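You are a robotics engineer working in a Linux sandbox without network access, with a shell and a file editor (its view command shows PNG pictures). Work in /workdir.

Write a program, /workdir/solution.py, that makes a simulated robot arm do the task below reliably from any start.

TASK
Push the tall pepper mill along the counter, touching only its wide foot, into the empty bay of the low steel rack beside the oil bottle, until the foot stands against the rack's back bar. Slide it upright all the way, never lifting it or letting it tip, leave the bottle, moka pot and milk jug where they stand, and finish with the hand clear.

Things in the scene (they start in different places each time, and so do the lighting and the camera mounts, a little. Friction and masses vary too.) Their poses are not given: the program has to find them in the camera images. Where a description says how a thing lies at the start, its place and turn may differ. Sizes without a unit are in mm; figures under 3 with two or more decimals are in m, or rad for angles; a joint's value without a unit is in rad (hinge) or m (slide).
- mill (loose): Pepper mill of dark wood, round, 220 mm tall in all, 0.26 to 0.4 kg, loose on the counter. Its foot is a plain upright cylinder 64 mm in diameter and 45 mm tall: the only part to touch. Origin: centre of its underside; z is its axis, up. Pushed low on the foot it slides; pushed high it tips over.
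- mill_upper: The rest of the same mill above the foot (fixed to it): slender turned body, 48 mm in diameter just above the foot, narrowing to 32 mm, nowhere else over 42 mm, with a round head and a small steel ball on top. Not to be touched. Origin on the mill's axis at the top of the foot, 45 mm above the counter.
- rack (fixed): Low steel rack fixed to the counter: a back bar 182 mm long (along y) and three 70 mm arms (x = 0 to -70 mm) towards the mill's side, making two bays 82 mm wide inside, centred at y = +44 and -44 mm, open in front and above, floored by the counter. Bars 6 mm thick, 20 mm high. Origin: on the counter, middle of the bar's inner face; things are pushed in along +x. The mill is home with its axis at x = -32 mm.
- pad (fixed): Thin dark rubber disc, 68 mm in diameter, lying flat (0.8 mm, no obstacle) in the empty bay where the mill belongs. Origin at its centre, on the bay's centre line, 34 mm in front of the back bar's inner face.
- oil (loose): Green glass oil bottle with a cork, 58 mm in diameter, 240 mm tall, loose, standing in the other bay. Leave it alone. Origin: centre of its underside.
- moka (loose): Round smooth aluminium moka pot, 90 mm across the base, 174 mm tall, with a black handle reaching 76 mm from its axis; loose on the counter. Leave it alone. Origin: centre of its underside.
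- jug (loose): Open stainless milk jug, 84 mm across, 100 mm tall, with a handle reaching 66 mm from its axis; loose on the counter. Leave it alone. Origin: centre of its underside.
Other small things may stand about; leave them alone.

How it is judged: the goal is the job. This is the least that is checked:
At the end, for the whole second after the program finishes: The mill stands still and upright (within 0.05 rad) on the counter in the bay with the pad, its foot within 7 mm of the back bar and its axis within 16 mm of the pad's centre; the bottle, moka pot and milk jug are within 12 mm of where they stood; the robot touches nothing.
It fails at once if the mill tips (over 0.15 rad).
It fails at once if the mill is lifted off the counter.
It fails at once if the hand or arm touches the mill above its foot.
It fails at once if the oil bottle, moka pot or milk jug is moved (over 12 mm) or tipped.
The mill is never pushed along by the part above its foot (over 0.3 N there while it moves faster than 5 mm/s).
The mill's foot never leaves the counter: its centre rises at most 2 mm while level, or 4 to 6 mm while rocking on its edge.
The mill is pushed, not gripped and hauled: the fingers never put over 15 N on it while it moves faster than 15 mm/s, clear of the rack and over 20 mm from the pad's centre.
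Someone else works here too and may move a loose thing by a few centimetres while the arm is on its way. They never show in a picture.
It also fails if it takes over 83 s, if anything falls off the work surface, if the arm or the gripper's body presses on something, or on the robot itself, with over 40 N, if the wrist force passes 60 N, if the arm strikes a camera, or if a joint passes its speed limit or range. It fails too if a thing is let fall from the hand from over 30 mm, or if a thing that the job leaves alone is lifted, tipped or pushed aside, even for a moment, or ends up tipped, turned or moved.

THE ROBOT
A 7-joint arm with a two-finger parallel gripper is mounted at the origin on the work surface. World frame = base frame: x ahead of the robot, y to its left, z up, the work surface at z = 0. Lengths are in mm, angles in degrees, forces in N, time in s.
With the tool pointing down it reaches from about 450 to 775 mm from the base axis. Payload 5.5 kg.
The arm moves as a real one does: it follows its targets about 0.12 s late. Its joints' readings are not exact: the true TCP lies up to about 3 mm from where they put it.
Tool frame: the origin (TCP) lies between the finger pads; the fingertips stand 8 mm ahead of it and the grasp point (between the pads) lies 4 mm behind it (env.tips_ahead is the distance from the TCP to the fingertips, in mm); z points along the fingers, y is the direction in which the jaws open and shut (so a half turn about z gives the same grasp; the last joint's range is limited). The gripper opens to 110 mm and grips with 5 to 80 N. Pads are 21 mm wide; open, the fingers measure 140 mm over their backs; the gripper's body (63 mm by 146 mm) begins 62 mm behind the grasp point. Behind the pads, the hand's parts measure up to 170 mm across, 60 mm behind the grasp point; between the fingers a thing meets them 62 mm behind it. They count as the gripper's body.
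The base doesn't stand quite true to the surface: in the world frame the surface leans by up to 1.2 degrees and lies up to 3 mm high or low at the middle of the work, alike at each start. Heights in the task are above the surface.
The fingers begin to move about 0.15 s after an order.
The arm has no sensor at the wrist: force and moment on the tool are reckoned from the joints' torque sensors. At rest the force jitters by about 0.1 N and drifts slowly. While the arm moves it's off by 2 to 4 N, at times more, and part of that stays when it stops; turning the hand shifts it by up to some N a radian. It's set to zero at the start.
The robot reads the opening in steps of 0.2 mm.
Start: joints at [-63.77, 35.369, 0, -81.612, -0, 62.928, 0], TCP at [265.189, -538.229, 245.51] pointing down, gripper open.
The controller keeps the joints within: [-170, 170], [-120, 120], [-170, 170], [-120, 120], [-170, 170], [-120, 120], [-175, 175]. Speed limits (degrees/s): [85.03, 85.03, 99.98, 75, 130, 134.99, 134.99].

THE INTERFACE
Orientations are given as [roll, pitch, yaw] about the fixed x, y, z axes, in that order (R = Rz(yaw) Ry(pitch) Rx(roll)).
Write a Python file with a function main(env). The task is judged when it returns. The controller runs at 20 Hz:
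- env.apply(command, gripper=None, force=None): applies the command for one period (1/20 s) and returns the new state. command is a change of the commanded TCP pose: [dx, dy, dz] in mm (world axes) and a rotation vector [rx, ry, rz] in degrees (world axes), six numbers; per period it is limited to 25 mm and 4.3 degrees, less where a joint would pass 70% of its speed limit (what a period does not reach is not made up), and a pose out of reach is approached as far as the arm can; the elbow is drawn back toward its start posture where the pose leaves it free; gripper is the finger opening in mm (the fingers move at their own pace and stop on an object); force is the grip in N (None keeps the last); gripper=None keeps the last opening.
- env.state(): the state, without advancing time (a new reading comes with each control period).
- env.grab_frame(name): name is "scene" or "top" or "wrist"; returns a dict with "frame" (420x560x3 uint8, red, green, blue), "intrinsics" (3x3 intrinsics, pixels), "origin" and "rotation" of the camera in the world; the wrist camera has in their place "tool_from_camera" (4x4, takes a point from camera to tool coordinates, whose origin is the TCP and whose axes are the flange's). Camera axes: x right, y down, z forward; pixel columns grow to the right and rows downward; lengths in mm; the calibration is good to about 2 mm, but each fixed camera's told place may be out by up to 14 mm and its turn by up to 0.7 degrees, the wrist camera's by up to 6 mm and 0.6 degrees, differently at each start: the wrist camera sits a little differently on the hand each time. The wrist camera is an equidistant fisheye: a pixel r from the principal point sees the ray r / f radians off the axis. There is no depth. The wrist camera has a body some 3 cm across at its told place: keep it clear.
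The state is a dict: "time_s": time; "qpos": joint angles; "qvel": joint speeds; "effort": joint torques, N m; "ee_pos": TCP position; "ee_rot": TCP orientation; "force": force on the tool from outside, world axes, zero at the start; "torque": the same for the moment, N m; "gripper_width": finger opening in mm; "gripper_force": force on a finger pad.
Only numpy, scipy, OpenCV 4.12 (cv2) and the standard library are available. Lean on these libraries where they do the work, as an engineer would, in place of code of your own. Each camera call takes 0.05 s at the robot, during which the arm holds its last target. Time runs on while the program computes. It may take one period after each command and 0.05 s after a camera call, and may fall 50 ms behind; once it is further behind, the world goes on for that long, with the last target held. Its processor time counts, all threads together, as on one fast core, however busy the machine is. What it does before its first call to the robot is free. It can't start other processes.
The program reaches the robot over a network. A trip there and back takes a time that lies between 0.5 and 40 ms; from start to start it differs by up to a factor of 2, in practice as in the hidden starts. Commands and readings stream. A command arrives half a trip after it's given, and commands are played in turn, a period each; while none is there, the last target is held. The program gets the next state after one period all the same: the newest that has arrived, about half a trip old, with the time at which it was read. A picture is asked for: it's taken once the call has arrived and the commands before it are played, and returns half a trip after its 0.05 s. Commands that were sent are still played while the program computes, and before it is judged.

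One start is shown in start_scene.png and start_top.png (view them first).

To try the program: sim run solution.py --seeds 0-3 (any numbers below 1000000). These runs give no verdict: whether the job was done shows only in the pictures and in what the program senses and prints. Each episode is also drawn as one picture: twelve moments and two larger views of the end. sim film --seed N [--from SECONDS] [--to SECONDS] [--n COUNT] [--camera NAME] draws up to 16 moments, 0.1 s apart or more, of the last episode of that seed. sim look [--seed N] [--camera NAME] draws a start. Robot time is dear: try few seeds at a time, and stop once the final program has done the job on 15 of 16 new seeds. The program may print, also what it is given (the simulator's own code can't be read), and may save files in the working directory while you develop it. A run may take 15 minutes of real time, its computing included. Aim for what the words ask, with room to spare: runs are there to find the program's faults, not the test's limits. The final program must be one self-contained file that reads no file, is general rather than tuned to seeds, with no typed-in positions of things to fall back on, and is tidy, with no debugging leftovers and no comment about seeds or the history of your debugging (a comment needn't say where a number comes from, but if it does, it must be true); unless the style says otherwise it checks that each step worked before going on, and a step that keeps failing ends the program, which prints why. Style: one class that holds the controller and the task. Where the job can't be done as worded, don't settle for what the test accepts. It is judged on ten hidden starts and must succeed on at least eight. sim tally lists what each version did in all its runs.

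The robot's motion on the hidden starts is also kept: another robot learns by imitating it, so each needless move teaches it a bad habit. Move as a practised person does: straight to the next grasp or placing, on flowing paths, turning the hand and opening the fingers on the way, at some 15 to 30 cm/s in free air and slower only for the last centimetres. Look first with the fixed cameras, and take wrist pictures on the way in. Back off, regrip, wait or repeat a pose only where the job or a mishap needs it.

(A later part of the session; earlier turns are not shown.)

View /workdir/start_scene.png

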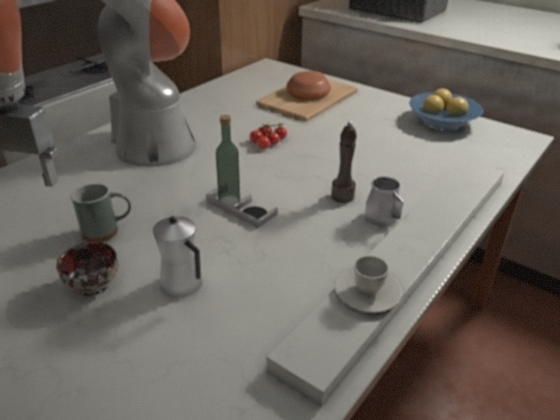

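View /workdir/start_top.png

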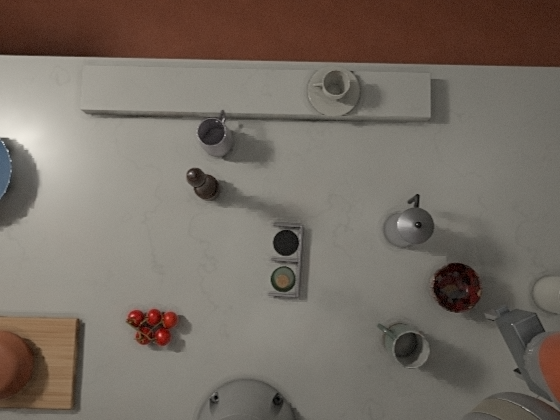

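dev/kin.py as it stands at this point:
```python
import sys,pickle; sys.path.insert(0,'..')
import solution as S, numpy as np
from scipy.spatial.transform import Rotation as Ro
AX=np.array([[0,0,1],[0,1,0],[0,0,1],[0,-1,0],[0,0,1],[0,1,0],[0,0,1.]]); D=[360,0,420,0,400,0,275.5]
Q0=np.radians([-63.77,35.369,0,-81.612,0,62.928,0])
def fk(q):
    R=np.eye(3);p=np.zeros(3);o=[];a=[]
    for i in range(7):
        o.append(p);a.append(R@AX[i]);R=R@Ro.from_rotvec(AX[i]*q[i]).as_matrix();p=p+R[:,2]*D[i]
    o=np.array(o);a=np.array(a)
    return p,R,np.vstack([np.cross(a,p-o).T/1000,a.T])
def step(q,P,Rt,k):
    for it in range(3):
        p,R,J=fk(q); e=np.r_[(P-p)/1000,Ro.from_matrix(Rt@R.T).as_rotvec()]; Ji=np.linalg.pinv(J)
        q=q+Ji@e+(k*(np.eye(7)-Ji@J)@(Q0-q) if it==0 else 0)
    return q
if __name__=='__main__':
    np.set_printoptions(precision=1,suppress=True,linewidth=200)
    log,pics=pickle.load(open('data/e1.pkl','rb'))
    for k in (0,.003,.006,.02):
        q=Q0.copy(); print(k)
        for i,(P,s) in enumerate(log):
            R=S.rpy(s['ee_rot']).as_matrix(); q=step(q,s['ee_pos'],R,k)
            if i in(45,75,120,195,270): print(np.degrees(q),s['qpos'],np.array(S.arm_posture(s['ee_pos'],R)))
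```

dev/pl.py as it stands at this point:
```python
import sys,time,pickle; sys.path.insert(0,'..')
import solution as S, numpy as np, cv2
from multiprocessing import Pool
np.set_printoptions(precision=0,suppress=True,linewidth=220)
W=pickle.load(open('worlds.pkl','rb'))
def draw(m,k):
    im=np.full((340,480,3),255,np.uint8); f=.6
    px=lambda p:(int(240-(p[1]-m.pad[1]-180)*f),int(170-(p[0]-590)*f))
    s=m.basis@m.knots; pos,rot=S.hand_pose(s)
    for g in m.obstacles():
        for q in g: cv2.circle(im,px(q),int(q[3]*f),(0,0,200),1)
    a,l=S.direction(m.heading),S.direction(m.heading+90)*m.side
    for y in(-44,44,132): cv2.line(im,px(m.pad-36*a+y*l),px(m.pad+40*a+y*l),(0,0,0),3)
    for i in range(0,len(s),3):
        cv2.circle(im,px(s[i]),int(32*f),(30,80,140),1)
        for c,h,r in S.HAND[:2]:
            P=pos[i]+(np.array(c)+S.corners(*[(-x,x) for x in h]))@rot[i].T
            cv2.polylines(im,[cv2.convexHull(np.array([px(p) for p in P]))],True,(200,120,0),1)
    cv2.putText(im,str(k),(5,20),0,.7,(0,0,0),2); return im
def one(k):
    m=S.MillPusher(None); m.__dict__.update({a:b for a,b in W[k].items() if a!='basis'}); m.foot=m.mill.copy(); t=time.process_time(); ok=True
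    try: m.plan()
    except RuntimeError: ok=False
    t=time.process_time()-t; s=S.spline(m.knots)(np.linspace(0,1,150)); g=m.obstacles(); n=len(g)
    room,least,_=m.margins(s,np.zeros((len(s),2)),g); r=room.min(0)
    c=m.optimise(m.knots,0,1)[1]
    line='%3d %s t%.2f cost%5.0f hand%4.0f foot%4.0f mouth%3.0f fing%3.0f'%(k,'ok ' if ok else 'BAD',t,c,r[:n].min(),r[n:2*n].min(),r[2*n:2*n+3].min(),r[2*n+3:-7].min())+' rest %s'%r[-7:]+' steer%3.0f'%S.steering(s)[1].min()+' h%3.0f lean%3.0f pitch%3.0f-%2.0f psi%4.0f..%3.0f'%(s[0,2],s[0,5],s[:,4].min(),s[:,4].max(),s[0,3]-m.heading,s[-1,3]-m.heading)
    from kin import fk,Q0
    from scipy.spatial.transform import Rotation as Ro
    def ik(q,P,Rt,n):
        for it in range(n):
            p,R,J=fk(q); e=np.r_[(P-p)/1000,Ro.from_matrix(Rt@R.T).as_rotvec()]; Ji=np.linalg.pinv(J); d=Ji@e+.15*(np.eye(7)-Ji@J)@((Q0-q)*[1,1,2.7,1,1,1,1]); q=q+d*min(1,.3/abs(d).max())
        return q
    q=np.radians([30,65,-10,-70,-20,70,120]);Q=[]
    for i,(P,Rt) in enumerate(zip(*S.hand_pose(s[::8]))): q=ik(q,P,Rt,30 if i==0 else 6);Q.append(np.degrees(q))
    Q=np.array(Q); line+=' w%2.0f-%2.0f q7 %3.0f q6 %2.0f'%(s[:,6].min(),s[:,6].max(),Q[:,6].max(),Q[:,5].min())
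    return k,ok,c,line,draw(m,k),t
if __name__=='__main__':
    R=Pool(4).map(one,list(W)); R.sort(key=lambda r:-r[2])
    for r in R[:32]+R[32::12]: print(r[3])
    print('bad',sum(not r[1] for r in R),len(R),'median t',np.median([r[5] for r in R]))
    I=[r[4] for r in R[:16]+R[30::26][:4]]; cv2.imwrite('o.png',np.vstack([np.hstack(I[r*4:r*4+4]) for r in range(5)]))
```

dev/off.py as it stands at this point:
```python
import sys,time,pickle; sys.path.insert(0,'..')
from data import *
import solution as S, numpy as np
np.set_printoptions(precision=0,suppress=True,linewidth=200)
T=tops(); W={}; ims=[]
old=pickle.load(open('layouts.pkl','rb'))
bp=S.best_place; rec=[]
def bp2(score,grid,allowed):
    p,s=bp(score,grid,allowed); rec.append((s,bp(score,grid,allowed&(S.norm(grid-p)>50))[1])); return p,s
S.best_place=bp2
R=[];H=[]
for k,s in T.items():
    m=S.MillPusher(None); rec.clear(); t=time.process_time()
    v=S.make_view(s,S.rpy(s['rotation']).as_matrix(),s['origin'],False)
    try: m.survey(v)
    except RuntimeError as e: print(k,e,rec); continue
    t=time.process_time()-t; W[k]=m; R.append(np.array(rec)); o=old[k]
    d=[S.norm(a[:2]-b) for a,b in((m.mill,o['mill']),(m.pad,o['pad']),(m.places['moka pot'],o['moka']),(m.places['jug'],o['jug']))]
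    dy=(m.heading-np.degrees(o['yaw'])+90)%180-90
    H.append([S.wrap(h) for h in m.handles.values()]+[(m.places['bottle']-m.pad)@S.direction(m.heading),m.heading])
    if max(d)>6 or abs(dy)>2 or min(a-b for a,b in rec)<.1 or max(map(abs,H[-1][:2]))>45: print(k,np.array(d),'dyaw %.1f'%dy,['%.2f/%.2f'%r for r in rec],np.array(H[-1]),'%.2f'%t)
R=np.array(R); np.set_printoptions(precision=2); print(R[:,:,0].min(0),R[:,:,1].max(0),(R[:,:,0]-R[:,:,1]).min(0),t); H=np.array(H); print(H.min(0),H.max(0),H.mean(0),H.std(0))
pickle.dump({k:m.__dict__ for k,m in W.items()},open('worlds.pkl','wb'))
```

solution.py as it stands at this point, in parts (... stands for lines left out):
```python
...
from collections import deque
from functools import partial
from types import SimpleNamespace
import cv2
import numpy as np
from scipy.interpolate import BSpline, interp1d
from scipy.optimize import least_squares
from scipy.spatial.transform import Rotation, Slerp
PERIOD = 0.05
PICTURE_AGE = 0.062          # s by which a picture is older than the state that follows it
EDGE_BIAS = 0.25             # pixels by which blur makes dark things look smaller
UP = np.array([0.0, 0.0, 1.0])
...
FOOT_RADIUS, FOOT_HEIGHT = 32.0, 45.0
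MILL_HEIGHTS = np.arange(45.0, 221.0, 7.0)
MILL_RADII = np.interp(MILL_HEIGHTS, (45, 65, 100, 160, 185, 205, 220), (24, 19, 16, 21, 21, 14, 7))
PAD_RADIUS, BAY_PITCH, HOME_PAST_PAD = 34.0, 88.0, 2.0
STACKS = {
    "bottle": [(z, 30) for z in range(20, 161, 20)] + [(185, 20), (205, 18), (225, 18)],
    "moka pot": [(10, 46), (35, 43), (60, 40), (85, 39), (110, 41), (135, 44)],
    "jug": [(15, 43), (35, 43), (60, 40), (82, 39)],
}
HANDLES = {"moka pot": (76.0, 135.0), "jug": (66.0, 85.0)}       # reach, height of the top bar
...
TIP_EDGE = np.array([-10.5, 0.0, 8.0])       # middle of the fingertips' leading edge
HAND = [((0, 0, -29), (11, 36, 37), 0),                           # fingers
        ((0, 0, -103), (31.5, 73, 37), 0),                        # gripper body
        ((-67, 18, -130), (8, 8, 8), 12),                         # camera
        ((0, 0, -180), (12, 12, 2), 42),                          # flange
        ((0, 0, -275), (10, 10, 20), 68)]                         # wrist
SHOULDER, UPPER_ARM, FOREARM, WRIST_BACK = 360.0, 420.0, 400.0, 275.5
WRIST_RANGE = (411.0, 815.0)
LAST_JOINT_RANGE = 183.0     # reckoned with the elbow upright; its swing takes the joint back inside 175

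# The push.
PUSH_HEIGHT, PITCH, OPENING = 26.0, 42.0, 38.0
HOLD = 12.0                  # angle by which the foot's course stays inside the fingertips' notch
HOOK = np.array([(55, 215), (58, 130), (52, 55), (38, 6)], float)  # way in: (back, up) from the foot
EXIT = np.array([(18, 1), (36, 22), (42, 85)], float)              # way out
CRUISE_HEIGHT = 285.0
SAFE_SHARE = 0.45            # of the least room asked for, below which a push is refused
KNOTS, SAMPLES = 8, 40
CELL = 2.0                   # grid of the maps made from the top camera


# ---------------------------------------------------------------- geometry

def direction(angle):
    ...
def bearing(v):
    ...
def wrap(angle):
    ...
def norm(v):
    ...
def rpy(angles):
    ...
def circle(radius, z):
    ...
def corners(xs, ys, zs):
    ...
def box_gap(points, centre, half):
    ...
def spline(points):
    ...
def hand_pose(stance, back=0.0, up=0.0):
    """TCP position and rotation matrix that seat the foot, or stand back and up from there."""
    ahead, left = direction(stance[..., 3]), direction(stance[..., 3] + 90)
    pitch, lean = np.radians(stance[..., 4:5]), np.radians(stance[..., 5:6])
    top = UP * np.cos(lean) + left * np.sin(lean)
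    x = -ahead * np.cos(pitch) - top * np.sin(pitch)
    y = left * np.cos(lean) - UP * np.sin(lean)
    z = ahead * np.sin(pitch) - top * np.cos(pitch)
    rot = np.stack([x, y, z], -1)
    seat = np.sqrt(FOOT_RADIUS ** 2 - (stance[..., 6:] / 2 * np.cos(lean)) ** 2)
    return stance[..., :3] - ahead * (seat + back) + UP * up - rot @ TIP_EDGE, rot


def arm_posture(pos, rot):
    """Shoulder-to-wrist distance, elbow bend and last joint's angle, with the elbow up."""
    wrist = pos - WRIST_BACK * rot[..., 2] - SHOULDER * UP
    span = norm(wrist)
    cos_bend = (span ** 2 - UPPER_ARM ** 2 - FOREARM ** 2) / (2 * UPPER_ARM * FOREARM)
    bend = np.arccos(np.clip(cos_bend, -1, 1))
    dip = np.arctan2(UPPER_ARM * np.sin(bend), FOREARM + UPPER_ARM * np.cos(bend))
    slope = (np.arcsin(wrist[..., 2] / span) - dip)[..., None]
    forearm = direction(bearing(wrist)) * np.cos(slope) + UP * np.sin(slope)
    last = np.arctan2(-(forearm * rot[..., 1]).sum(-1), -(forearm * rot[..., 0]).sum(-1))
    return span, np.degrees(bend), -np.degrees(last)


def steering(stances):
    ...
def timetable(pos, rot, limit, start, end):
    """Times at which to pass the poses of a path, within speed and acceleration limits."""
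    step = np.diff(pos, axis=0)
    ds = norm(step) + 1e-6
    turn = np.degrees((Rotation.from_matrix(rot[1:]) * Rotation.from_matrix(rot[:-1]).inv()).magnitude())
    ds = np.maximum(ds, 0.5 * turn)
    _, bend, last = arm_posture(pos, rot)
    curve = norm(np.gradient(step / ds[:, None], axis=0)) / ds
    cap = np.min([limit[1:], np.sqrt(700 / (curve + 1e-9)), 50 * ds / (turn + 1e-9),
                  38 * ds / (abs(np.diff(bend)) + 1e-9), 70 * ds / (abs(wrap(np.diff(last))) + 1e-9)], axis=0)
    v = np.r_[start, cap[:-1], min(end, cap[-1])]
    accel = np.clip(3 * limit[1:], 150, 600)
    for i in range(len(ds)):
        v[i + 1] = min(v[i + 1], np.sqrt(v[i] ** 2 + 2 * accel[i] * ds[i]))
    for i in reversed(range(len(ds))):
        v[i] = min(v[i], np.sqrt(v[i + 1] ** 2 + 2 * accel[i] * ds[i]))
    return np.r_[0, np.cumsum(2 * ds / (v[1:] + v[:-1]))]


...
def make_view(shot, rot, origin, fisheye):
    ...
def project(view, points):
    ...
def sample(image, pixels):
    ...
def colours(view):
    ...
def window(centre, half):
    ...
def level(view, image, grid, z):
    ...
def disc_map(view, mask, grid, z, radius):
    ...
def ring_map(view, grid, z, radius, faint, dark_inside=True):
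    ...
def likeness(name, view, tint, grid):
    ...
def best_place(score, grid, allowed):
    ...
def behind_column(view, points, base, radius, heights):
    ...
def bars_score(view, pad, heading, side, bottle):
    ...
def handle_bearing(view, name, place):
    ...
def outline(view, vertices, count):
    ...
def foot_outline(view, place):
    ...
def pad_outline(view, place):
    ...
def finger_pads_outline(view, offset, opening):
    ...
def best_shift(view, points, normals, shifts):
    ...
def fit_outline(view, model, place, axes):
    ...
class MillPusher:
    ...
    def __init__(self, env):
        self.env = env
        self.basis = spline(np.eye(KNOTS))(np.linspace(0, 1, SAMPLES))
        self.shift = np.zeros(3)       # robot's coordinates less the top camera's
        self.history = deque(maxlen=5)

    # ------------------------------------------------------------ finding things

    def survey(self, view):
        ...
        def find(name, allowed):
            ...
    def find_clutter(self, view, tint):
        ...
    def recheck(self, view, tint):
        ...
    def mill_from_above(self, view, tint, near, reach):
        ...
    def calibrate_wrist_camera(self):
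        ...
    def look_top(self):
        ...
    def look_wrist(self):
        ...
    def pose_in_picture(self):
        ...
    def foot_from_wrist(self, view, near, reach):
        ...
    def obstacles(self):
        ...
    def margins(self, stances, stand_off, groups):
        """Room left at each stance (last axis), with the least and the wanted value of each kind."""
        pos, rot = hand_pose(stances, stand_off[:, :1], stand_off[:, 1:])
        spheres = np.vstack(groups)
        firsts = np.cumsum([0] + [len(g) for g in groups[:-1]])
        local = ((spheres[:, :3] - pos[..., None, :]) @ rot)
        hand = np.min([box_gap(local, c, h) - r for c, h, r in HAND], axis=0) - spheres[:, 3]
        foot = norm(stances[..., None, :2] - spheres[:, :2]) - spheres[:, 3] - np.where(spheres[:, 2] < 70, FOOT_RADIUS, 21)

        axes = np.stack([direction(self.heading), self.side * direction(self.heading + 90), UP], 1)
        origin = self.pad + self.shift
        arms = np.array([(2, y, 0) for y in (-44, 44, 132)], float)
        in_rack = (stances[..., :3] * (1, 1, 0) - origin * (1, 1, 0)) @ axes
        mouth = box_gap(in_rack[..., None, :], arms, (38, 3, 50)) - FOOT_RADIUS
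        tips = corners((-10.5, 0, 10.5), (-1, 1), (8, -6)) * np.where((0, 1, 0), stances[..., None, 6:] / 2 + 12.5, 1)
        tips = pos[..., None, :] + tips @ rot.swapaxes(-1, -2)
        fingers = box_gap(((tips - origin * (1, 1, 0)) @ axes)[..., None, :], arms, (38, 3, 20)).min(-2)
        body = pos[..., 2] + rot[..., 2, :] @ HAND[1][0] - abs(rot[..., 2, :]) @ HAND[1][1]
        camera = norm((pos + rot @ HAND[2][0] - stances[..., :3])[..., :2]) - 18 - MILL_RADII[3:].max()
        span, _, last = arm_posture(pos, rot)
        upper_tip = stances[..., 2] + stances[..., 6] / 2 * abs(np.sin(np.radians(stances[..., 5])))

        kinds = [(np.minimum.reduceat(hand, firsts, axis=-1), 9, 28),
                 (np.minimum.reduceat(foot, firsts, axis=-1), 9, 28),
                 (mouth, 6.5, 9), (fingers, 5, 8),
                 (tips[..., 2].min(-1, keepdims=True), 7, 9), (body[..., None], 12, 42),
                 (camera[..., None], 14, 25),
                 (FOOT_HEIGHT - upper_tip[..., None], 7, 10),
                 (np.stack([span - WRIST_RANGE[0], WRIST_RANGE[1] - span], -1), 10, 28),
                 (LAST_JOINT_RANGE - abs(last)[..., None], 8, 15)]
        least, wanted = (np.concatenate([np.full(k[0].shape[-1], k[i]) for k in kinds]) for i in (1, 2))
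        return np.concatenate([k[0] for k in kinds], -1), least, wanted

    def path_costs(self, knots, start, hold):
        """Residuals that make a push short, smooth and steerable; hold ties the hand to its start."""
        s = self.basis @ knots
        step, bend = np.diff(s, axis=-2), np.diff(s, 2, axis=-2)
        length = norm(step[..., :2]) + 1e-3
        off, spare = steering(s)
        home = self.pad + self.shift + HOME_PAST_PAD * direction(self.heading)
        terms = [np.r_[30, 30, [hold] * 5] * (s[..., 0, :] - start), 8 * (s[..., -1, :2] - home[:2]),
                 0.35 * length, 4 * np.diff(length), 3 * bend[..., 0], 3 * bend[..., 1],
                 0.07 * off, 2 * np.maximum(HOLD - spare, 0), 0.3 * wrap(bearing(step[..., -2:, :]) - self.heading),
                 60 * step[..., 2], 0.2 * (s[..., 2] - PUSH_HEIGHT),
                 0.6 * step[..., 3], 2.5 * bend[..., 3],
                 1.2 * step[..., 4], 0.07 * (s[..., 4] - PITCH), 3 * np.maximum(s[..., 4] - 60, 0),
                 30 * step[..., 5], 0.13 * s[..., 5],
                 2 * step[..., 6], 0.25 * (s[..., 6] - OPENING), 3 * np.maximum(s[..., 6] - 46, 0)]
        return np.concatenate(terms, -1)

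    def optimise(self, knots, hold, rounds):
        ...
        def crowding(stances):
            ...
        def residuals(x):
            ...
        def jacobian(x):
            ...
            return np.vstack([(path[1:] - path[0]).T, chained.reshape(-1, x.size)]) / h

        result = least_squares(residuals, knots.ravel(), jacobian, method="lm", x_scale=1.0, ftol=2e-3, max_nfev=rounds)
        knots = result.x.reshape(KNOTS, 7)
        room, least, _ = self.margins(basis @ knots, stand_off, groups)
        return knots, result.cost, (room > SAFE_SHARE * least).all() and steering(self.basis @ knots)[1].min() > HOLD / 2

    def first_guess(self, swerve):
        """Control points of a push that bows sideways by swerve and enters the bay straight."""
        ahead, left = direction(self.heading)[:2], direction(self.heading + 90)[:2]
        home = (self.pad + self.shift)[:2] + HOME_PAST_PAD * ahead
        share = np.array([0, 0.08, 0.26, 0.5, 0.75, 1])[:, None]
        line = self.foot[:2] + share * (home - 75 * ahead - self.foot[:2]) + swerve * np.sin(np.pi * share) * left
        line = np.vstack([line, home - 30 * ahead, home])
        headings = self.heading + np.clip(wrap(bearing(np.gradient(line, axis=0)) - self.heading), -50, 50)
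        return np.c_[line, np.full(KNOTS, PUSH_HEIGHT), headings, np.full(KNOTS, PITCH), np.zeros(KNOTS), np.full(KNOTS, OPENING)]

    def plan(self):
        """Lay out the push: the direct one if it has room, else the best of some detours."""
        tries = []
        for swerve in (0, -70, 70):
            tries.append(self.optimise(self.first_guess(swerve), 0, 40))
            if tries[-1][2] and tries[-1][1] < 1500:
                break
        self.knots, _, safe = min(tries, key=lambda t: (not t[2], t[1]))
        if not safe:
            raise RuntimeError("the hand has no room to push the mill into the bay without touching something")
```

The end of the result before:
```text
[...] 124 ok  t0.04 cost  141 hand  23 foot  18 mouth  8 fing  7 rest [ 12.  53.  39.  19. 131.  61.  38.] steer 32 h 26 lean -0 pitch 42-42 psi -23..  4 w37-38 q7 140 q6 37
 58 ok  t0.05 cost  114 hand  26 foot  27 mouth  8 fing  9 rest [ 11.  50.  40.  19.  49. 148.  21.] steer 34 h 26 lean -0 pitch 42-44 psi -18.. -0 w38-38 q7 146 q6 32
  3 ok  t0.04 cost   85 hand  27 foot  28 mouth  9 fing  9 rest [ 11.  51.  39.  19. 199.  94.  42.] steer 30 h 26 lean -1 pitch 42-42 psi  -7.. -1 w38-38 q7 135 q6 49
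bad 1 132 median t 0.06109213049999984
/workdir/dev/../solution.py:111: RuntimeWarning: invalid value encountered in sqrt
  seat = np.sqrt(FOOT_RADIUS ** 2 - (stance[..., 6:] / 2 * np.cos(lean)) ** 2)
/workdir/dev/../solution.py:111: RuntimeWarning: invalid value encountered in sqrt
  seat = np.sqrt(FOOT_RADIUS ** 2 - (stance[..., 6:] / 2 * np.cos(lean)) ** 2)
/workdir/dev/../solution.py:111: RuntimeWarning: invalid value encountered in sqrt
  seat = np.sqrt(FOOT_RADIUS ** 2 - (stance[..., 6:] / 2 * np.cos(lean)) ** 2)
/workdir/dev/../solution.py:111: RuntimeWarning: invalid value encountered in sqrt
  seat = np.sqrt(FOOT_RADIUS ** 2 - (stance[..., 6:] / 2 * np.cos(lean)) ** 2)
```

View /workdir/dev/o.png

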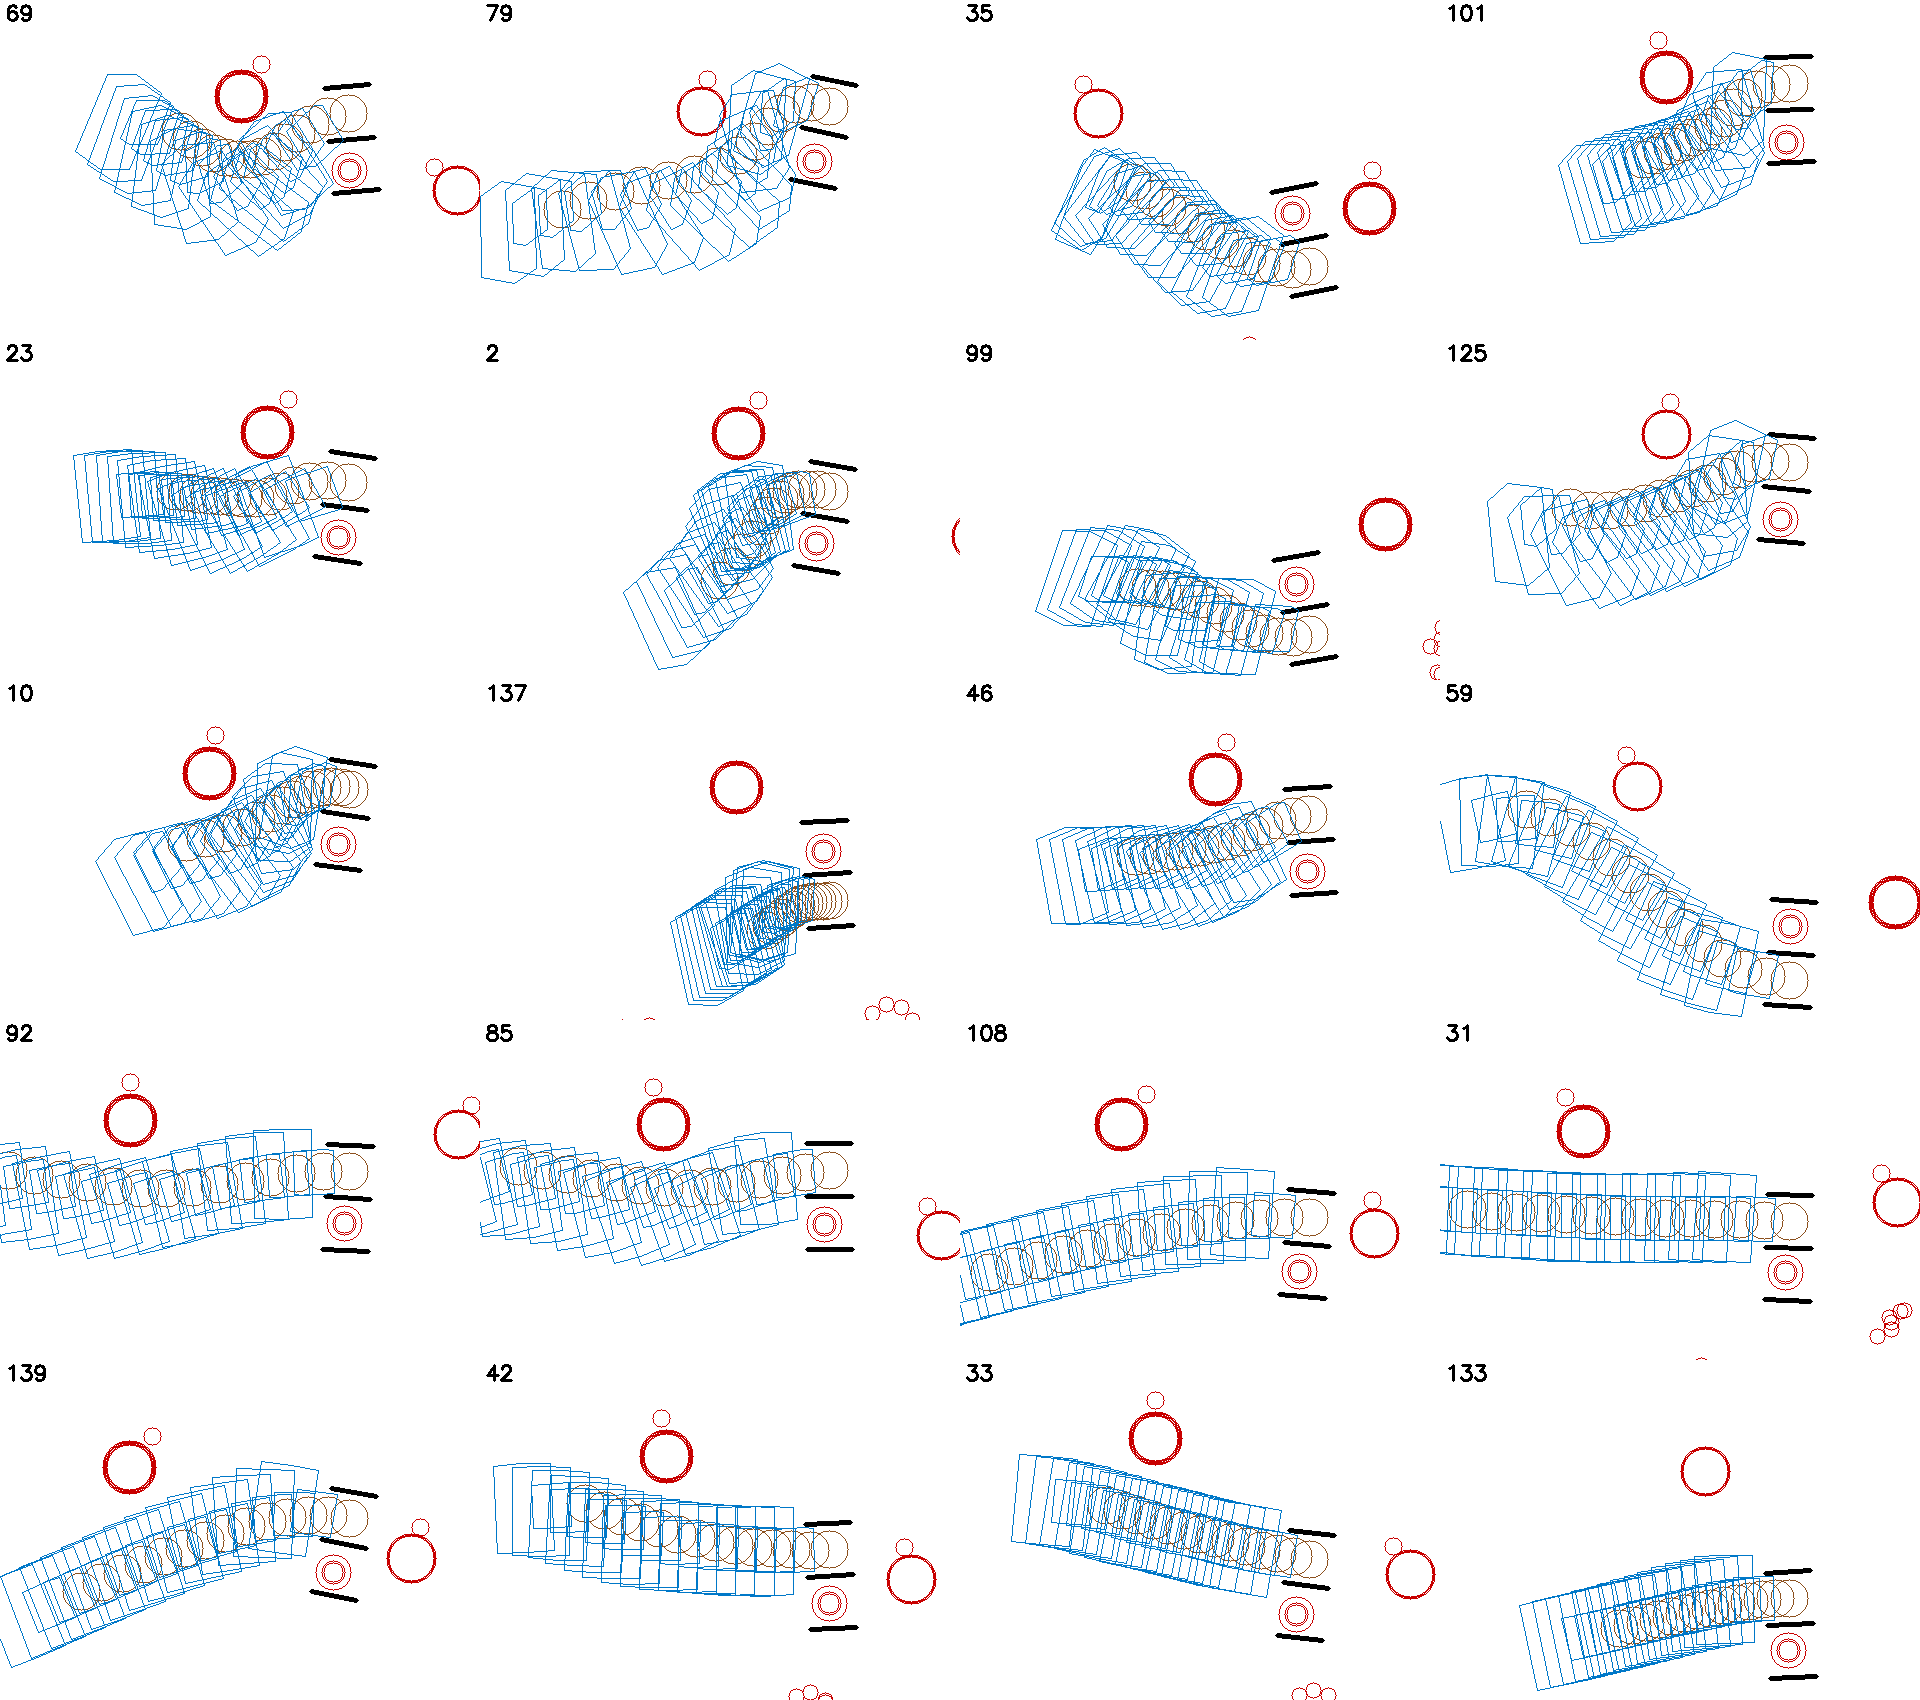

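```bash
cd /workdir; python3 - <<'E'
s=open('solution.py').read()
def rep(a,b):
    global s
    assert s.count(a)==1,a
    s=s.replace(a,b)
rep("WRIST_RANGE = (411.0, 815.0)\nLAST_JOINT_RANGE = 183.0     # reckoned with the elbow upright; its swing takes the joint back inside 175","SPAN_RANGE, WRIST_BEND_RANGE, LAST_JOINT_RANGE = (411.0, 815.0), 120.0, 175.0")
rep('''    """Shoulder-to-wrist distance, elbow bend and last joint's angle, with the elbow up."""''','''    """Shoulder-to-wrist span, elbow bend, wrist bend and (roughly) the last joint's angle."""''')
rep('''    last = np.arctan2(-(forearm * rot[..., 1]).sum(-1), -(forearm * rot[..., 0]).sum(-1))
    return span, np.degrees(bend), -np.degrees(last)
''','''    side = direction(bearing(wrist) + 90)
    hand = np.stack([np.cross(side, forearm), side, forearm], -2) @ rot
    twist = np.degrees(np.arctan2(hand[..., 1, 0] - hand[..., 0, 1], hand[..., 0, 0] + hand[..., 1, 1]))
    last = wrap(twist - 90) + 90 - 52 * hand[..., 1, 2]
    return span, np.degrees(bend), np.degrees(np.arccos(np.clip(hand[..., 2, 2], -1, 1))), last
''')
rep("_, bend, last = arm_posture","_, bend, _, last = arm_posture")
rep("span, _, last = arm_posture(pos, rot)","span, _, wrist_bend, last = arm_posture(pos, rot)")
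rep("WRIST_RANGE[0], WRIST_RANGE[1]","SPAN_RANGE[0], SPAN_RANGE[1]")
rep("(LAST_JOINT_RANGE - abs(last)[..., None], 8, 15)]","(np.stack([WRIST_BEND_RANGE - wrist_bend, LAST_JOINT_RANGE - abs(last)], -1), 6, 12)]")
rep("3 * np.maximum(s[..., 4] - 60, 0)","3 * np.maximum(abs(s[..., 4] - 45) - 15, 0)")
rep("seat = np.sqrt(FOOT_RADIUS ** 2 - (stance[..., 6:] / 2 * np.cos(lean)) ** 2)","seat = np.sqrt(np.maximum(FOOT_RADIUS ** 2 - (stance[..., 6:] / 2 * np.cos(lean)) ** 2, 0))")
rep("def first_guess(self, swerve):","def first_guess(self, swerve, lean):")
rep("np.zeros(KNOTS), np.full(KNOTS, OPENING)]","np.full(KNOTS, lean), np.full(KNOTS, OPENING)]")
rep('''        return np.c_[line, np.full(KNOTS, PUSH_HEIGHT), headings, np.full(KNOTS, PITCH), np.full(KNOTS, lean), np.full(KNOTS, OPENING)]
''','''        knots = np.tile([0, 0, PUSH_HEIGHT, 0, PITCH, lean, OPENING], (KNOTS, 1))
        knots[:, :2], knots[:, 3] = line, headings
        return knots
''')
rep('''        for swerve in (0, -70, 70):
            tries.append(self.optimise(self.first_guess(swerve), 0, 40))
            if tries[-1][2] and tries[-1][1] < 1500:
                break
''','''        for swerve, lean in ((0, 0), (-60, -15), (60, 15), (-90, 0)):
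            tries.append(self.optimise(self.first_guess(swerve, lean), 0, 40))
            if tries[-1][2] and tries[-1][1] < 650:
                break
''')
rep('''        self.history = deque(maxlen=5)
''','''        self.history = deque(maxlen=5)
        self.note(env.state())
        self.sync()
''')
s+='''
    # ------------------------------------------------------------ moving

    def note(self, state):
        self.state = state
        if not self.history or state["time_s"] > self.history[-1]["time_s"]:
            self.history.append(state)

    def sync(self):
        """With the arm at rest, take its measured pose as the commanded one."""
        self.pos, self.rot = np.array(self.state["ee_pos"], float), rpy(self.state["ee_rot"])

    def command(self, pos, rot, opening=None):
        turn = (rot * self.rot.inv()).as_rotvec(degrees=True)
        self.note(self.env.apply(np.r_[pos - self.pos, turn], gripper=opening, force=GRIP))
        self.pos, self.rot = pos, rot

    def pause(self, periods):
        for _ in range(periods):
            self.command(self.pos, self.rot)

    def follow(self, path, limit, start, end, ease):
        """Drive along path(u) -> (positions, rotations, openings), yielding u after each period.

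        limit(positions) gives the speed allowed. The path may change on the way: the hand then
        closes the gap smoothly, by at most ease times the distance it travels."""
        us = np.linspace(0, 1, 240)
        pos, rot, _ = path(us)
        times = timetable(pos, rot, limit(pos), start, end)
        now = 0.0
        while now < times[-1]:
            u = np.interp([now, now + PERIOD], times, us)
            now += PERIOD
            pos, rot, opening = path(u)
            gap, twist = self.pos - pos[0], (self.rot * Rotation.from_matrix(rot[0]).inv()).as_rotvec()
            gap *= 1 - min(0.3, min(ease * norm(pos[1] - pos[0]), 6) / (norm(gap) + 1e-9))
            twist *= 1 - min(0.3, np.radians(ease) / (norm(twist) + 1e-9))
            self.command(pos[1] + gap, Rotation.from_rotvec(twist) * Rotation.from_matrix(rot[1]), float(opening[1]))
            yield u[1]

    def poses(self, stances, stand_off=None):
        """Poses and openings for stances on the counter as it has been measured."""
        back, up = (0, 0) if stand_off is None else (stand_off[:, :1], stand_off[:, 1:])
        pos, rot = hand_pose(stances, back, up)
        return pos + self.foot[2] * UP, rot, np.broadcast_to(stances[..., 6], pos.shape[:-1])

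    def seated_foot(self, pos, rot, opening):
        """Where on the counter the foot is if it sits in the fingertips of a hand at this pose."""
        across = rot[:, 1] * (1, 1, 0)
        seat = np.sqrt(FOOT_RADIUS ** 2 - (opening / 2 * norm(across)) ** 2)
        return np.r_[(pos + rot @ TIP_EDGE + seat * direction(bearing(across) - 90))[:2], self.foot[2]]

    def felt(self):
        """Change in the force on the tool over the last few readings."""
        return norm(np.subtract(self.state["force"], self.history[0]["force"]))

    # ------------------------------------------------------------ the steps

    def way_in(self, origin, first_rot):
        """A path that arcs over everything and hooks down behind the mill, up to its foot."""
        def path(u):
            stand_off = np.vstack([(-25, 0), HOOK, (14, 0), (0, 0)])
            hook, rot, opening = self.poses(self.knots[0], stand_off)
            hook[0, 2] = CRUISE_HEIGHT
            share = np.array([0.15, 0.55])
            radius = norm(origin[:2]) + share * (norm(hook[0, :2]) - norm(origin[:2]))
            arc = radius[:, None] * direction(bearing(origin) + share * (bearing(hook[0]) - bearing(origin)))
            turned = np.clip(u / 0.42, 0, 1)
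            turning = Slerp([0, 1], Rotation.from_matrix([first_rot, rot]))(turned * turned * (3 - 2 * turned))
            points = np.vstack([origin, arc + CRUISE_HEIGHT * UP, hook])
            return spline(points)(u), turning.as_matrix(), np.full(len(u), opening[0])
        return path

    def sight_mill(self, first):
        """Find the foot from the wrist, and suit the plan to it and to anything that has been moved."""
        foot = self.foot_from_wrist(self.look_wrist(), self.foot, 60)
        if foot is None:
            return False
        moved = norm((foot - self.foot)[:2]) > 8
        if first or moved:
            view = self.look_top()
            tint = colours(view)
            self.recheck(view, tint)
            mill = self.mill_from_above(view, tint, foot - self.shift, 45)
            self.mill = (foot - self.shift) * (1, 1, 0) if mill is None else mill
        self.shift = (foot - self.mill) * (1, 1, 0)
        knots = self.knots.copy()
        knots[:, :2] += (foot - self.foot)[:2] * (np.linspace(1, 0, KNOTS)[:, None] if moved and not first else 1)
        self.foot = foot
        self.knots, _, self.safe = self.optimise(knots, 0.5 if first or moved else 10, 8 if first or moved else 3)
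        return True

    def approach(self):
        """Fly in behind the mill, looking on the way. Returns what went wrong, if anything."""
        path = self.way_in(self.pos, self.rot.as_matrix())
        looks, seen = [0.55, 0.66, 0.77, 0.875], 0

        def limit(pos):
            return np.interp(norm(pos - pos[-1]), (4, 25, 130), (TOUCH_SPEED, 80, 290))

        for u in self.follow(path, limit, 0, TOUCH_SPEED, 1.0):
            if u > 0.5 and (self.felt() > 15 or u < 0.9 and self.state["gripper_force"] > 1):
                return "the hand met something on its way in"
            if looks and u > looks[0]:
                looks.pop(0)
                found = self.sight_mill(first=not seen)
                seen += found
                if not found and not looks:
                    return "the wrist camera does not see the foot"
                if found and not self.safe and len(looks) < 3:
                    return "things have moved and the planned push has no room"
        return None

    def check_seat(self):
        """Whether the wrist camera shows the foot in the fingertips. Also follows the counter's slope."""
        view = self.look_wrist()
        expected = self.seated_foot(*self.pose_in_picture(), self.state["gripper_width"])
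        foot = self.foot_from_wrist(view, expected, 21)
        if foot is None:
            return self.state["gripper_force"] > 0.05
        self.slack = (foot - expected) * (1, 1, 0)
        self.foot = np.r_[foot[:2], self.foot[2] + np.clip(foot[2] - self.foot[2], -1.5, 1.5)]
        return norm(self.slack) < 12

    def check_aim(self):
        """Correct the aim from how the top camera sees the mill lie to the bay; False if the way is now blocked."""
        view = self.look_top()
        tint = colours(view)
        foot = self.seated_foot(*self.pose_in_picture(), self.state["gripper_width"]) + self.slack
        mill = self.mill_from_above(view, tint, (foot - self.shift) * (1, 1, 0), 12)
        if mill is not None:
            change = 0.7 * np.clip((foot - mill - self.shift) * (1, 1, 0), -6, 6)
            self.shift = self.shift + change
            self.knots[:, :2] += change[:2]
        self.recheck(view, tint)
        rest = self.basis @ self.knots
        rest = rest[norm(rest[:, :2] - foot[:2]).argmin():]
        room, least, _ = self.margins(rest, np.zeros((len(rest), 2)), self.obstacles())
        return (room > 0.2 * least).all()

    def push(self):
        """Push the foot along the plan until it meets the back bar. Returns what went wrong, if anything."""
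        def stances(u):
            s = spline(self.knots)(np.minimum(u / 0.95, 1))
            s[:, :2] += OVERRUN * np.maximum(u - 0.95, 0)[:, None] / 0.05 * direction(self.heading)[:2]
            return s

        def limit(pos):
            run = np.r_[0, np.cumsum(norm(np.diff(pos, axis=0)))]
            return np.minimum(np.interp(run, (5, 50), (TOUCH_SPEED, PUSH_SPEED)),
                              np.interp(run[-1] - OVERRUN - run, (3, 18, 60, 110), (CREEP_SPEED, 45, 70, PUSH_SPEED)))

        self.slack = np.zeros(3)
        route = stances(np.linspace(0, 0.95, 100))
        length = norm(np.diff(route[:, :2], axis=0)).sum()
        looks = [(left, self.check_seat) for left in np.linspace(length - 25, 55, 2 + int(length / 220))]
        looks += [(left, self.check_aim) for left in (length / 2 + 50, 85) if left < length - 12]
        looks.sort(key=lambda look: -look[0])
        sliding = deque([0.0], maxlen=40)
        for u in self.follow(lambda u: self.poses(stances(u)), limit, TOUCH_SPEED, CREEP_SPEED, 0.12):
            self.stance = stances(np.array([u]))[0]
            left = (self.knots[-1, :2] - self.stance[:2]) @ direction(self.heading)[:2]
            pressure = self.state["gripper_force"] - np.median(sliding)
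            if left < 8 and (pressure > 0.8 or self.felt() > 7):
                return None
            if pressure > 4 or self.felt() > 15:
                return "the mill or the hand is blocked short of the back bar"
            sliding.append(self.state["gripper_force"])
            if looks and length * (1 - u / 0.95) < looks[0][0] and not looks.pop(0)[1]():
                return "the foot has left the fingertips or something has been put in its way"
        return "the back bar was not felt"

    def withdraw(self, hook):
        """Back the fingertips off the foot and rise, starting from where the hand really is."""
        line = np.vstack([(0, 0), hook])
        pos, rot, _ = self.poses(self.stance, line)
        ahead = direction(self.stance[3])
        self.command(self.pos - np.clip((self.pos - self.state["ee_pos"]) @ ahead, 0, 6) * ahead, self.rot)
        curve, rot, opening = spline(pos - pos[0] + self.pos), self.rot.as_matrix(), self.stance[6]

        def path(u):
            return curve(u), np.tile(rot, (len(u), 1, 1)), np.full(len(u), opening)

        for _ in self.follow(path, lambda pos: np.interp(norm(pos - pos[0]), (0, 50), (70, 220)), 20, 0, 1.0):
            pass
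        self.pause(3)

    def is_home(self):
        """Whether the wrist camera shows the foot at the back of the bay."""
        home = self.pad + self.shift + HOME_PAST_PAD * direction(self.heading) + self.foot[2] * UP
        foot = self.foot_from_wrist(self.look_wrist(), home, 30)
        if foot is None:
            return None
        self.foot = foot
        return (foot - home) @ direction(self.heading) > -5 and abs((foot - home) @ direction(self.heading + 90)) < 12

    def run(self):
        self.survey(self.look_top())
        self.calibrate_wrist_camera()
        self.foot = self.mill.copy()
        for _ in range(ATTEMPTS):
            self.plan()
            self.stance = self.knots[0]
            trouble = self.approach() or self.push()
            self.withdraw(EXIT)
            print(trouble, self.is_home())
            return


def main(env):
    try:
        MillPusher(env).run()
    except RuntimeError as error:
        print(f"Stopped: {error}.")
'''
rep("CRUISE_HEIGHT = 285.0\n","CRUISE_HEIGHT = 295.0\nPUSH_SPEED, TOUCH_SPEED, CREEP_SPEED = 130.0, 35.0, 8.0           # mm/s\nOVERRUN = 8.0                # how far past home to feel for the back bar\nGRIP = 10.0                  # N\nATTEMPTS = 3\n")
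open('solution.py','w').write(s)
E
cd dev; cat > fake.py <<'E'
import numpy as np
class Env:
    def state(self): return dict(time_s=0.,ee_pos=np.array([265.189,-538.229,245.51]),ee_rot=np.array([180,0.091,116.229]),gripper_width=110.6,force=np.zeros(3),gripper_force=0.)
E
sed -i 's/S.MillPusher(None)/S.MillPusher(__import__("fake").Env())/' off.py pl.py
python3 - <<'E'
s=open('pl.py').read()
s=s.replace("-7]","-8]").replace("-7:]","-8:]").replace("if a!='basis'","if a not in('basis','history','env')")
a=s.index("    from kin import"); b=s.index("    return k,ok")
s=s[:a]+'''    from kin import fk,Q0
    from scipy.spatial.transform import Rotation as Ro
    cmds=[]
    def command(pos,rot,opening=None): m.pos,m.rot=pos,rot; cmds.append((pos,rot.as_matrix())); m.state['ee_pos']=pos
    m.command=command; m.sight_mill=lambda first:True; m.safe=True; m.check_seat=m.check_aim=lambda:True
    m.approach(); n1=len(cmds); m.push(); n2=len(cmds); m.withdraw(S.EXIT)
    q=Q0.copy(); Q=[q]
    for P,Rt in cmds:
        for it in range(2):
            p,R,J=fk(q); e=np.r_[(P-p)/1000,Ro.from_matrix(Rt@R.T).as_rotvec()]; Ji=np.linalg.pinv(J); q=q+Ji@e+(.04*(np.eye(7)-Ji@J)@((Q0-q)*[1,1,2.7,1,1,1,1]) if it==0 else 0)
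        Q.append(q)
    Q=np.degrees(Q); V=abs(np.diff(Q,axis=0))*20/[85,85,100,75,130,135,135]
    P=np.array([c[0] for c in cmds]);Rr=np.array([c[1] for c in cmds])
    sph=np.vstack([np.array([(*p[:2],z,r) for z,r in S.STACKS[nm]]) for nm,p in m.places.items()]); mill=np.c_[np.tile(m.mill[:2],(len(S.MILL_HEIGHTS),1)),S.MILL_HEIGHTS,S.MILL_RADII][2:]
    def gap(sp,sl):
        loc=(sp[:,:3]-P[sl,None])@Rr[sl]; return (np.min([S.box_gap(loc,c,h)-r for c,h,r in S.HAND],0)-sp[:,3]).min()
    line+=' w%2.0f-%2.0f q7 %3.0f/%3.0f q6 %3.0f..%3.0f q4 %3.0f v %.2f/%.2f j%d T%.1f+%.1f fly %.0f %.0f'%(s[:,6].min(),s[:,6].max(),Q[:,6].max(),S.arm_posture(P,Rr)[3].max(),Q[:,5].min(),Q[:,5].max(),Q[:,3].min(),V[:n1].max(),V[n1:].max(),V.max(0).argmax()+1,n1/20,(n2-n1)/20,gap(sph,slice(0,n1)),gap(mill,slice(0,n1-25)))
    if V.max()>.62 or Q[:,6].max()>168 or Q[:,5].max()>116: line+=' !!!'
'''+s[b:]
s=s.replace("for r in R[:32]+R[32::12]","for r in R[:22]+[r for i,r in enumerate(R[22:]) if i%12==0 or '!!!' in r[3]]")
open('pl.py','w').write(s)
E
OMP_NUM_THREADS=1 python3 pl.py
```

```text
 79 BAD t0.47 cost 1684 hand   3 foot  23 mouth  4 fing 15 rest [  9.  37.  27.   7.  23. 169.  77.  37.] steer 11 h 31 lean-25 pitch 29-31 psi  41.. -1 w32-33 q7 172/142 q6 -23.. 64 q4 -116 v 0.49/0.99 j3 T5.4+6.8 fly 61 45 !!!
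 69 ok  t0.67 cost 1375 hand   4 foot  26 mouth  4 fing  3 rest [ 8. 13. 27.  7. 40. 87. 48. 24.] steer  8 h 32 lean-19 pitch 34-57 psi -24.. 25 w22-36 q7 153/151 q6 -49.. 88 q4 -113 v 0.52/0.70 j7 T5.0+5.8 fly 43 41 !!!
101 ok  t0.60 cost  919 hand   8 foot  27 mouth  5 fing  8 rest [  8.  40.  21.   7.  64. 174.  87.  62.] steer 12 h 30 lean-24 pitch 27-30 psi  33.. -1 w36-38 q7 187/115 q6  16.. 65 q4 -110 v 0.72/0.46 j7 T4.8+5.0 fly 64 50 !!!
 23 ok  t0.92 cost  835 hand   7 foot  24 mouth  4 fing  2 rest [ 14.  30.  45.   7. 156.  56.  34.  35.] steer  8 h 35 lean -9 pitch 45-56 psi   6.. 25 w23-37 q7 143/140 q6  33..101 q4 -93 v 0.52/0.46 j4 T5.5+5.1 fly 41 41
 46 ok  t0.17 cost  602 hand   8 foot  26 mouth  5 fing  4 rest [ 10.  25.  40.  10. 102. 146.  53.  33.] steer 10 h 31 lean-12 pitch 43-55 psi   6.. 21 w25-38 q7 148/142 q6   7.. 83 q4 -103 v 0.51/0.36 j4 T5.2+5.2 fly 41 41
 10 ok  t0.89 cost  581 hand   9 foot  26 mouth  6 fing 11 rest [  8.  40.  23.   9.  71. 187.  82.  55.] steer 12 h 29 lean-22 pitch 30-31 psi  35..  2 w35-36 q7 170/122 q6 -12.. 65 q4 -108 v 0.66/0.55 j7 T4.8+5.2 fly 53 48 !!!
 59 ok  t0.12 cost  567 hand  23 foot  27 mouth  6 fing  5 rest [ 9. 41. 22. 18. 31. 41. 32. 20.] steer 12 h 26 lean -3 pitch 36-48 psi  15.. -7 w36-43 q7 150/155 q6  28.. 95 q4 -116 v 0.52/0.33 j4 T5.7+6.9 fly 79 40
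 92 ok  t0.13 cost  552 hand  23 foot  25 mouth  7 fing  8 rest [ 10.  46.  36.  18. 153.  50.  37.  44.] steer 17 h 26 lean -3 pitch 41-44 psi  12..  3 w38-38 q7 133/131 q6  33.. 98 q4 -93 v 0.52/0.33 j4 T5.6+7.3 fly 42 39
125 ok  t0.09 cost  525 hand  10 foot  26 mouth  6 fing  9 rest [  8.  42.  24.  10.  88. 164.  62.  32.] steer 12 h 29 lean-17 pitch 34-35 psi  15.. -4 w37-38 q7 151/144 q6  -4.. 74 q4 -105 v 0.46/0.49 j7 T5.2+5.8 fly 44 41
 55 ok  t0.39 cost  519 hand   9 foot  16 mouth  6 fing  8 rest [ 8. 44. 17. 10. 69. 97. 38.  7.] steer 11 h 29 lean-14 pitch 34-37 psi   0..  5 w38-46 q7 163/168 q6  24.. 80 q4 -109 v 0.48/0.51 j4 T4.8+4.6 fly 12 42
 85 ok  t0.12 cost  493 hand  16 foot  28 mouth  6 fing  7 rest [  9.  44.  30.  17. 133.  50.  41.  42.] steer 12 h 26 lean -5 pitch 39-44 psi  13..  5 w37-38 q7 135/133 q6  26.. 95 q4 -97 v 0.52/0.33 j4 T5.8+6.9 fly 42 40
  2 ok  t0.40 cost  470 hand   8 foot  28 mouth  6 fing  4 rest [  9.  32.  42.  13.  28. 220.  63.  42.] steer 11 h 30 lean -8 pitch 44-52 psi  39.. 19 w27-38 q7 175/137 q6  46.. 65 q4 -116 v 0.63/0.42 j7 T4.5+4.8 fly 52 44 !!!
108 ok  t0.05 cost  469 hand  26 foot  28 mouth  6 fing  9 rest [ 11.  48.  41.  19. 133. 168.  48.  33.] steer 34 h 26 lean  0 pitch 43-45 psi  18..  1 w38-38 q7 145/142 q6  35.. 92 q4 -101 v 0.51/0.30 j4 T5.3+7.0 fly 42 40
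 31 ok  t0.04 cost  458 hand  26 foot  24 mouth  9 fing  8 rest [ 12.  53.  38.  19. 151.  73.  35.  36.] steer 35 h 26 lean -0 pitch 42-42 psi  -1.. -2 w38-38 q7 139/139 q6  31..103 q4 -94 v 0.52/0.30 j4 T5.5+7.0 fly 42 40
115 ok  t0.04 cost  436 hand  26 foot  31 mouth  7 fing  9 rest [ 11.  48.  41.  19.  97. 219.  61.  36.] steer 34 h 26 lean  0 pitch 43-45 psi  19..  0 w38-38 q7 151/140 q6  30.. 82 q4 -109 v 0.55/0.30 j1 T5.2+6.9 fly 57 41
 78 ok  t0.07 cost  428 hand  25 foot  27 mouth  8 fing  9 rest [  9.  43.  28.  18. 174.  45.  43.  48.] steer 12 h 26 lean -4 pitch 38-45 psi   8..  0 w38-39 q7 130/127 q6  32.. 92 q4 -89 v 0.52/0.34 j4 T5.7+6.7 fly 42 40
112 ok  t0.16 cost  424 hand  24 foot  22 mouth  9 fing  7 rest [12. 53. 27. 19. 91. 59. 37. 34.] steer 22 h 26 lean -1 pitch 37-41 psi  10..  3 w38-38 q7 139/141 q6  27..102 q4 -107 v 0.52/0.31 j4 T5.5+6.8 fly 42 40
 52 ok  t0.06 cost  419 hand  26 foot  29 mouth  6 fing  7 rest [ 11.  48.  41.  19. 155. 135.  43.  33.] steer 32 h 26 lean  0 pitch 43-46 psi  25..  3 w38-38 q7 144/142 q6  46.. 96 q4 -100 v 0.51/0.28 j4 T5.5+6.8 fly 45 39
122 ok  t0.10 cost  410 hand  23 foot  21 mouth  9 fing  7 rest [ 12.  53.  30.  19. 101.  59.  36.  36.] steer 24 h 26 lean -1 pitch 38-41 psi   4..  3 w38-38 q7 138/139 q6  25..102 q4 -105 v 0.52/0.30 j4 T5.5+6.7 fly 48 40
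130 ok  t0.03 cost  405 hand  22 foot  23 mouth  8 fing  9 rest [ 11.  50.  40.  19.  38. 112.  36.  25.] steer 36 h 26 lean  1 pitch 42-44 psi   1..  0 w38-38 q7 149/150 q6  23..104 q4 -116 v 0.52/0.31 j4 T5.5+6.7 fly 41 40
134 ok  t0.10 cost  403 hand  19 foot  24 mouth  6 fing  5 rest [10. 42. 30. 19. 41. 66. 33. 28.] steer 24 h 26 lean  1 pitch 38-49 psi -16.. -8 w37-38 q7 144/147 q6  23..107 q4 -116 v 0.52/0.31 j4 T5.6+6.6 fly 43 41
114 ok  t0.10 cost  400 hand  25 foot  24 mouth  8 fing  9 rest [ 12.  53.  37.  19. 156.  53.  35.  41.] steer 26 h 26 lean -1 pitch 41-42 psi   0.. -0 w38-38 q7 134/134 q6  28..102 q4 -96 v 0.52/0.30 j4 T5.5+6.7 fly 85 39
 28 ok  t0.10 cost  392 hand  27 foot  27 mouth  9 fing  7 rest [ 11.  49.  30.  18. 139.  54.  38.  36.] steer 11 h 26 lean -2 pitch 39-43 psi  18.. -3 w38-38 q7 139/139 q6  41..100 q4 -96 v 0.52/0.30 j4 T5.7+6.6 fly 104 40
 98 ok  t0.12 cost  337 hand  15 foot  28 mouth  6 fing  5 rest [  7.  41.  24.  12. 114. 199.  62.  32.] steer 12 h 28 lean-12 pitch 37-41 psi  24.. -4 w38-46 q7 146/143 q6  25.. 65 q4 -101 v 0.52/0.28 j1 T4.6+5.0 fly 15 44
 29 ok  t0.05 cost  308 hand  24 foot  33 mouth  7 fing  9 rest [ 11.  50.  36.  19. 123. 173.  64.  44.] steer 33 h 26 lean -1 pitch 41-44 psi  22..  0 w38-38 q7 145/133 q6  28.. 76 q4 -104 v 0.52/0.27 j1 T4.8+6.2 fly 52 42
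  5 ok  t0.05 cost  261 hand  25 foot  22 mouth  7 fing  6 rest [ 12.  53.  39.  19. 118. 174.  49.  33.] steer 33 h 26 lean -0 pitch 42-42 psi  15..  6 w37-38 q7 145/143 q6  34.. 91 q4 -101 v 0.51/0.31 j4 T5.2+5.9 fly 72 40
 22 ok  t0.06 cost  221 hand  26 foot  25 mouth  8 fing  9 rest [ 12.  53.  39.  19. 116. 137.  45.  36.] steer 35 h 26 lean -0 pitch 42-42 psi  -9..  0 w38-38 q7 140/139 q6  23.. 93 q4 -103 v 0.51/0.30 j4 T4.9+5.8 fly 76 41
136 ok  t0.05 cost  196 hand  27 foot  33 mouth  9 fing  9 rest [ 11.  51.  35.  19. 201.  56.  35.  41.] steer 28 h 26 lean -1 pitch 41-43 psi  -3.. -0 w38-38 q7 134/134 q6  45..102 q4 -87 v 0.52/0.36 j4 T5.3+5.6 fly 51 40
 41 ok  t0.06 cost  162 hand  30 foot  28 mouth  7 fing  7 rest [ 12.  53.  39.  19. 157. 222.  59.  42.] steer 33 h 26 lean -0 pitch 42-42 psi  21..  4 w38-38 q7 144/134 q6  43.. 81 q4 -103 v 0.49/0.28 j1 T5.2+5.3 fly 137 40
 30 ok  t0.06 cost  137 hand  25 foot  27 mouth  8 fing  8 rest [ 11.  48.  41.  19.  41. 221.  53.  28.] steer 35 h 26 lean  0 pitch 43-46 psi  -9.. -2 w38-38 q7 150/147 q6  22.. 89 q4 -116 v 0.54/0.30 j7 T4.7+5.2 fly 48 42
 53 ok  t0.08 cost  106 hand  22 foot  21 mouth  8 fing  9 rest [12. 51. 36. 19. 40. 99. 34. 22.] steer 23 h 26 lean  0 pitch 40-43 psi -52..  2 w37-38 q7 150/153 q6  20..106 q4 -116 v 0.53/0.51 j7 T4.8+4.3 fly 28 44
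 95 ok  t0.13 cost   71 hand  25 foot  24 mouth  8 fing  9 rest [ 11.  51.  39.  19. 154.  83.  35.  32.] steer 26 h 26 lean -1 pitch 42-43 psi -14..  1 w38-38 q7 141/143 q6  46..102 q4 -93 v 0.52/0.34 j4 T5.0+4.3 fly 28 41
137 ok  t0.14 cost   70 hand  25 foot  21 mouth  7 fing  6 rest [ 11.  50.  41.  19.  27. 304.  71.  48.] steer 18 h 26 lean  1 pitch 42-44 psi  21..  5 w37-38 q7 160/131 q6  37.. 68 q4 -116 v 0.63/0.32 j7 T4.3+3.8 fly 99 43 !!!
bad 1 132 median t 0.0674500254999999
```

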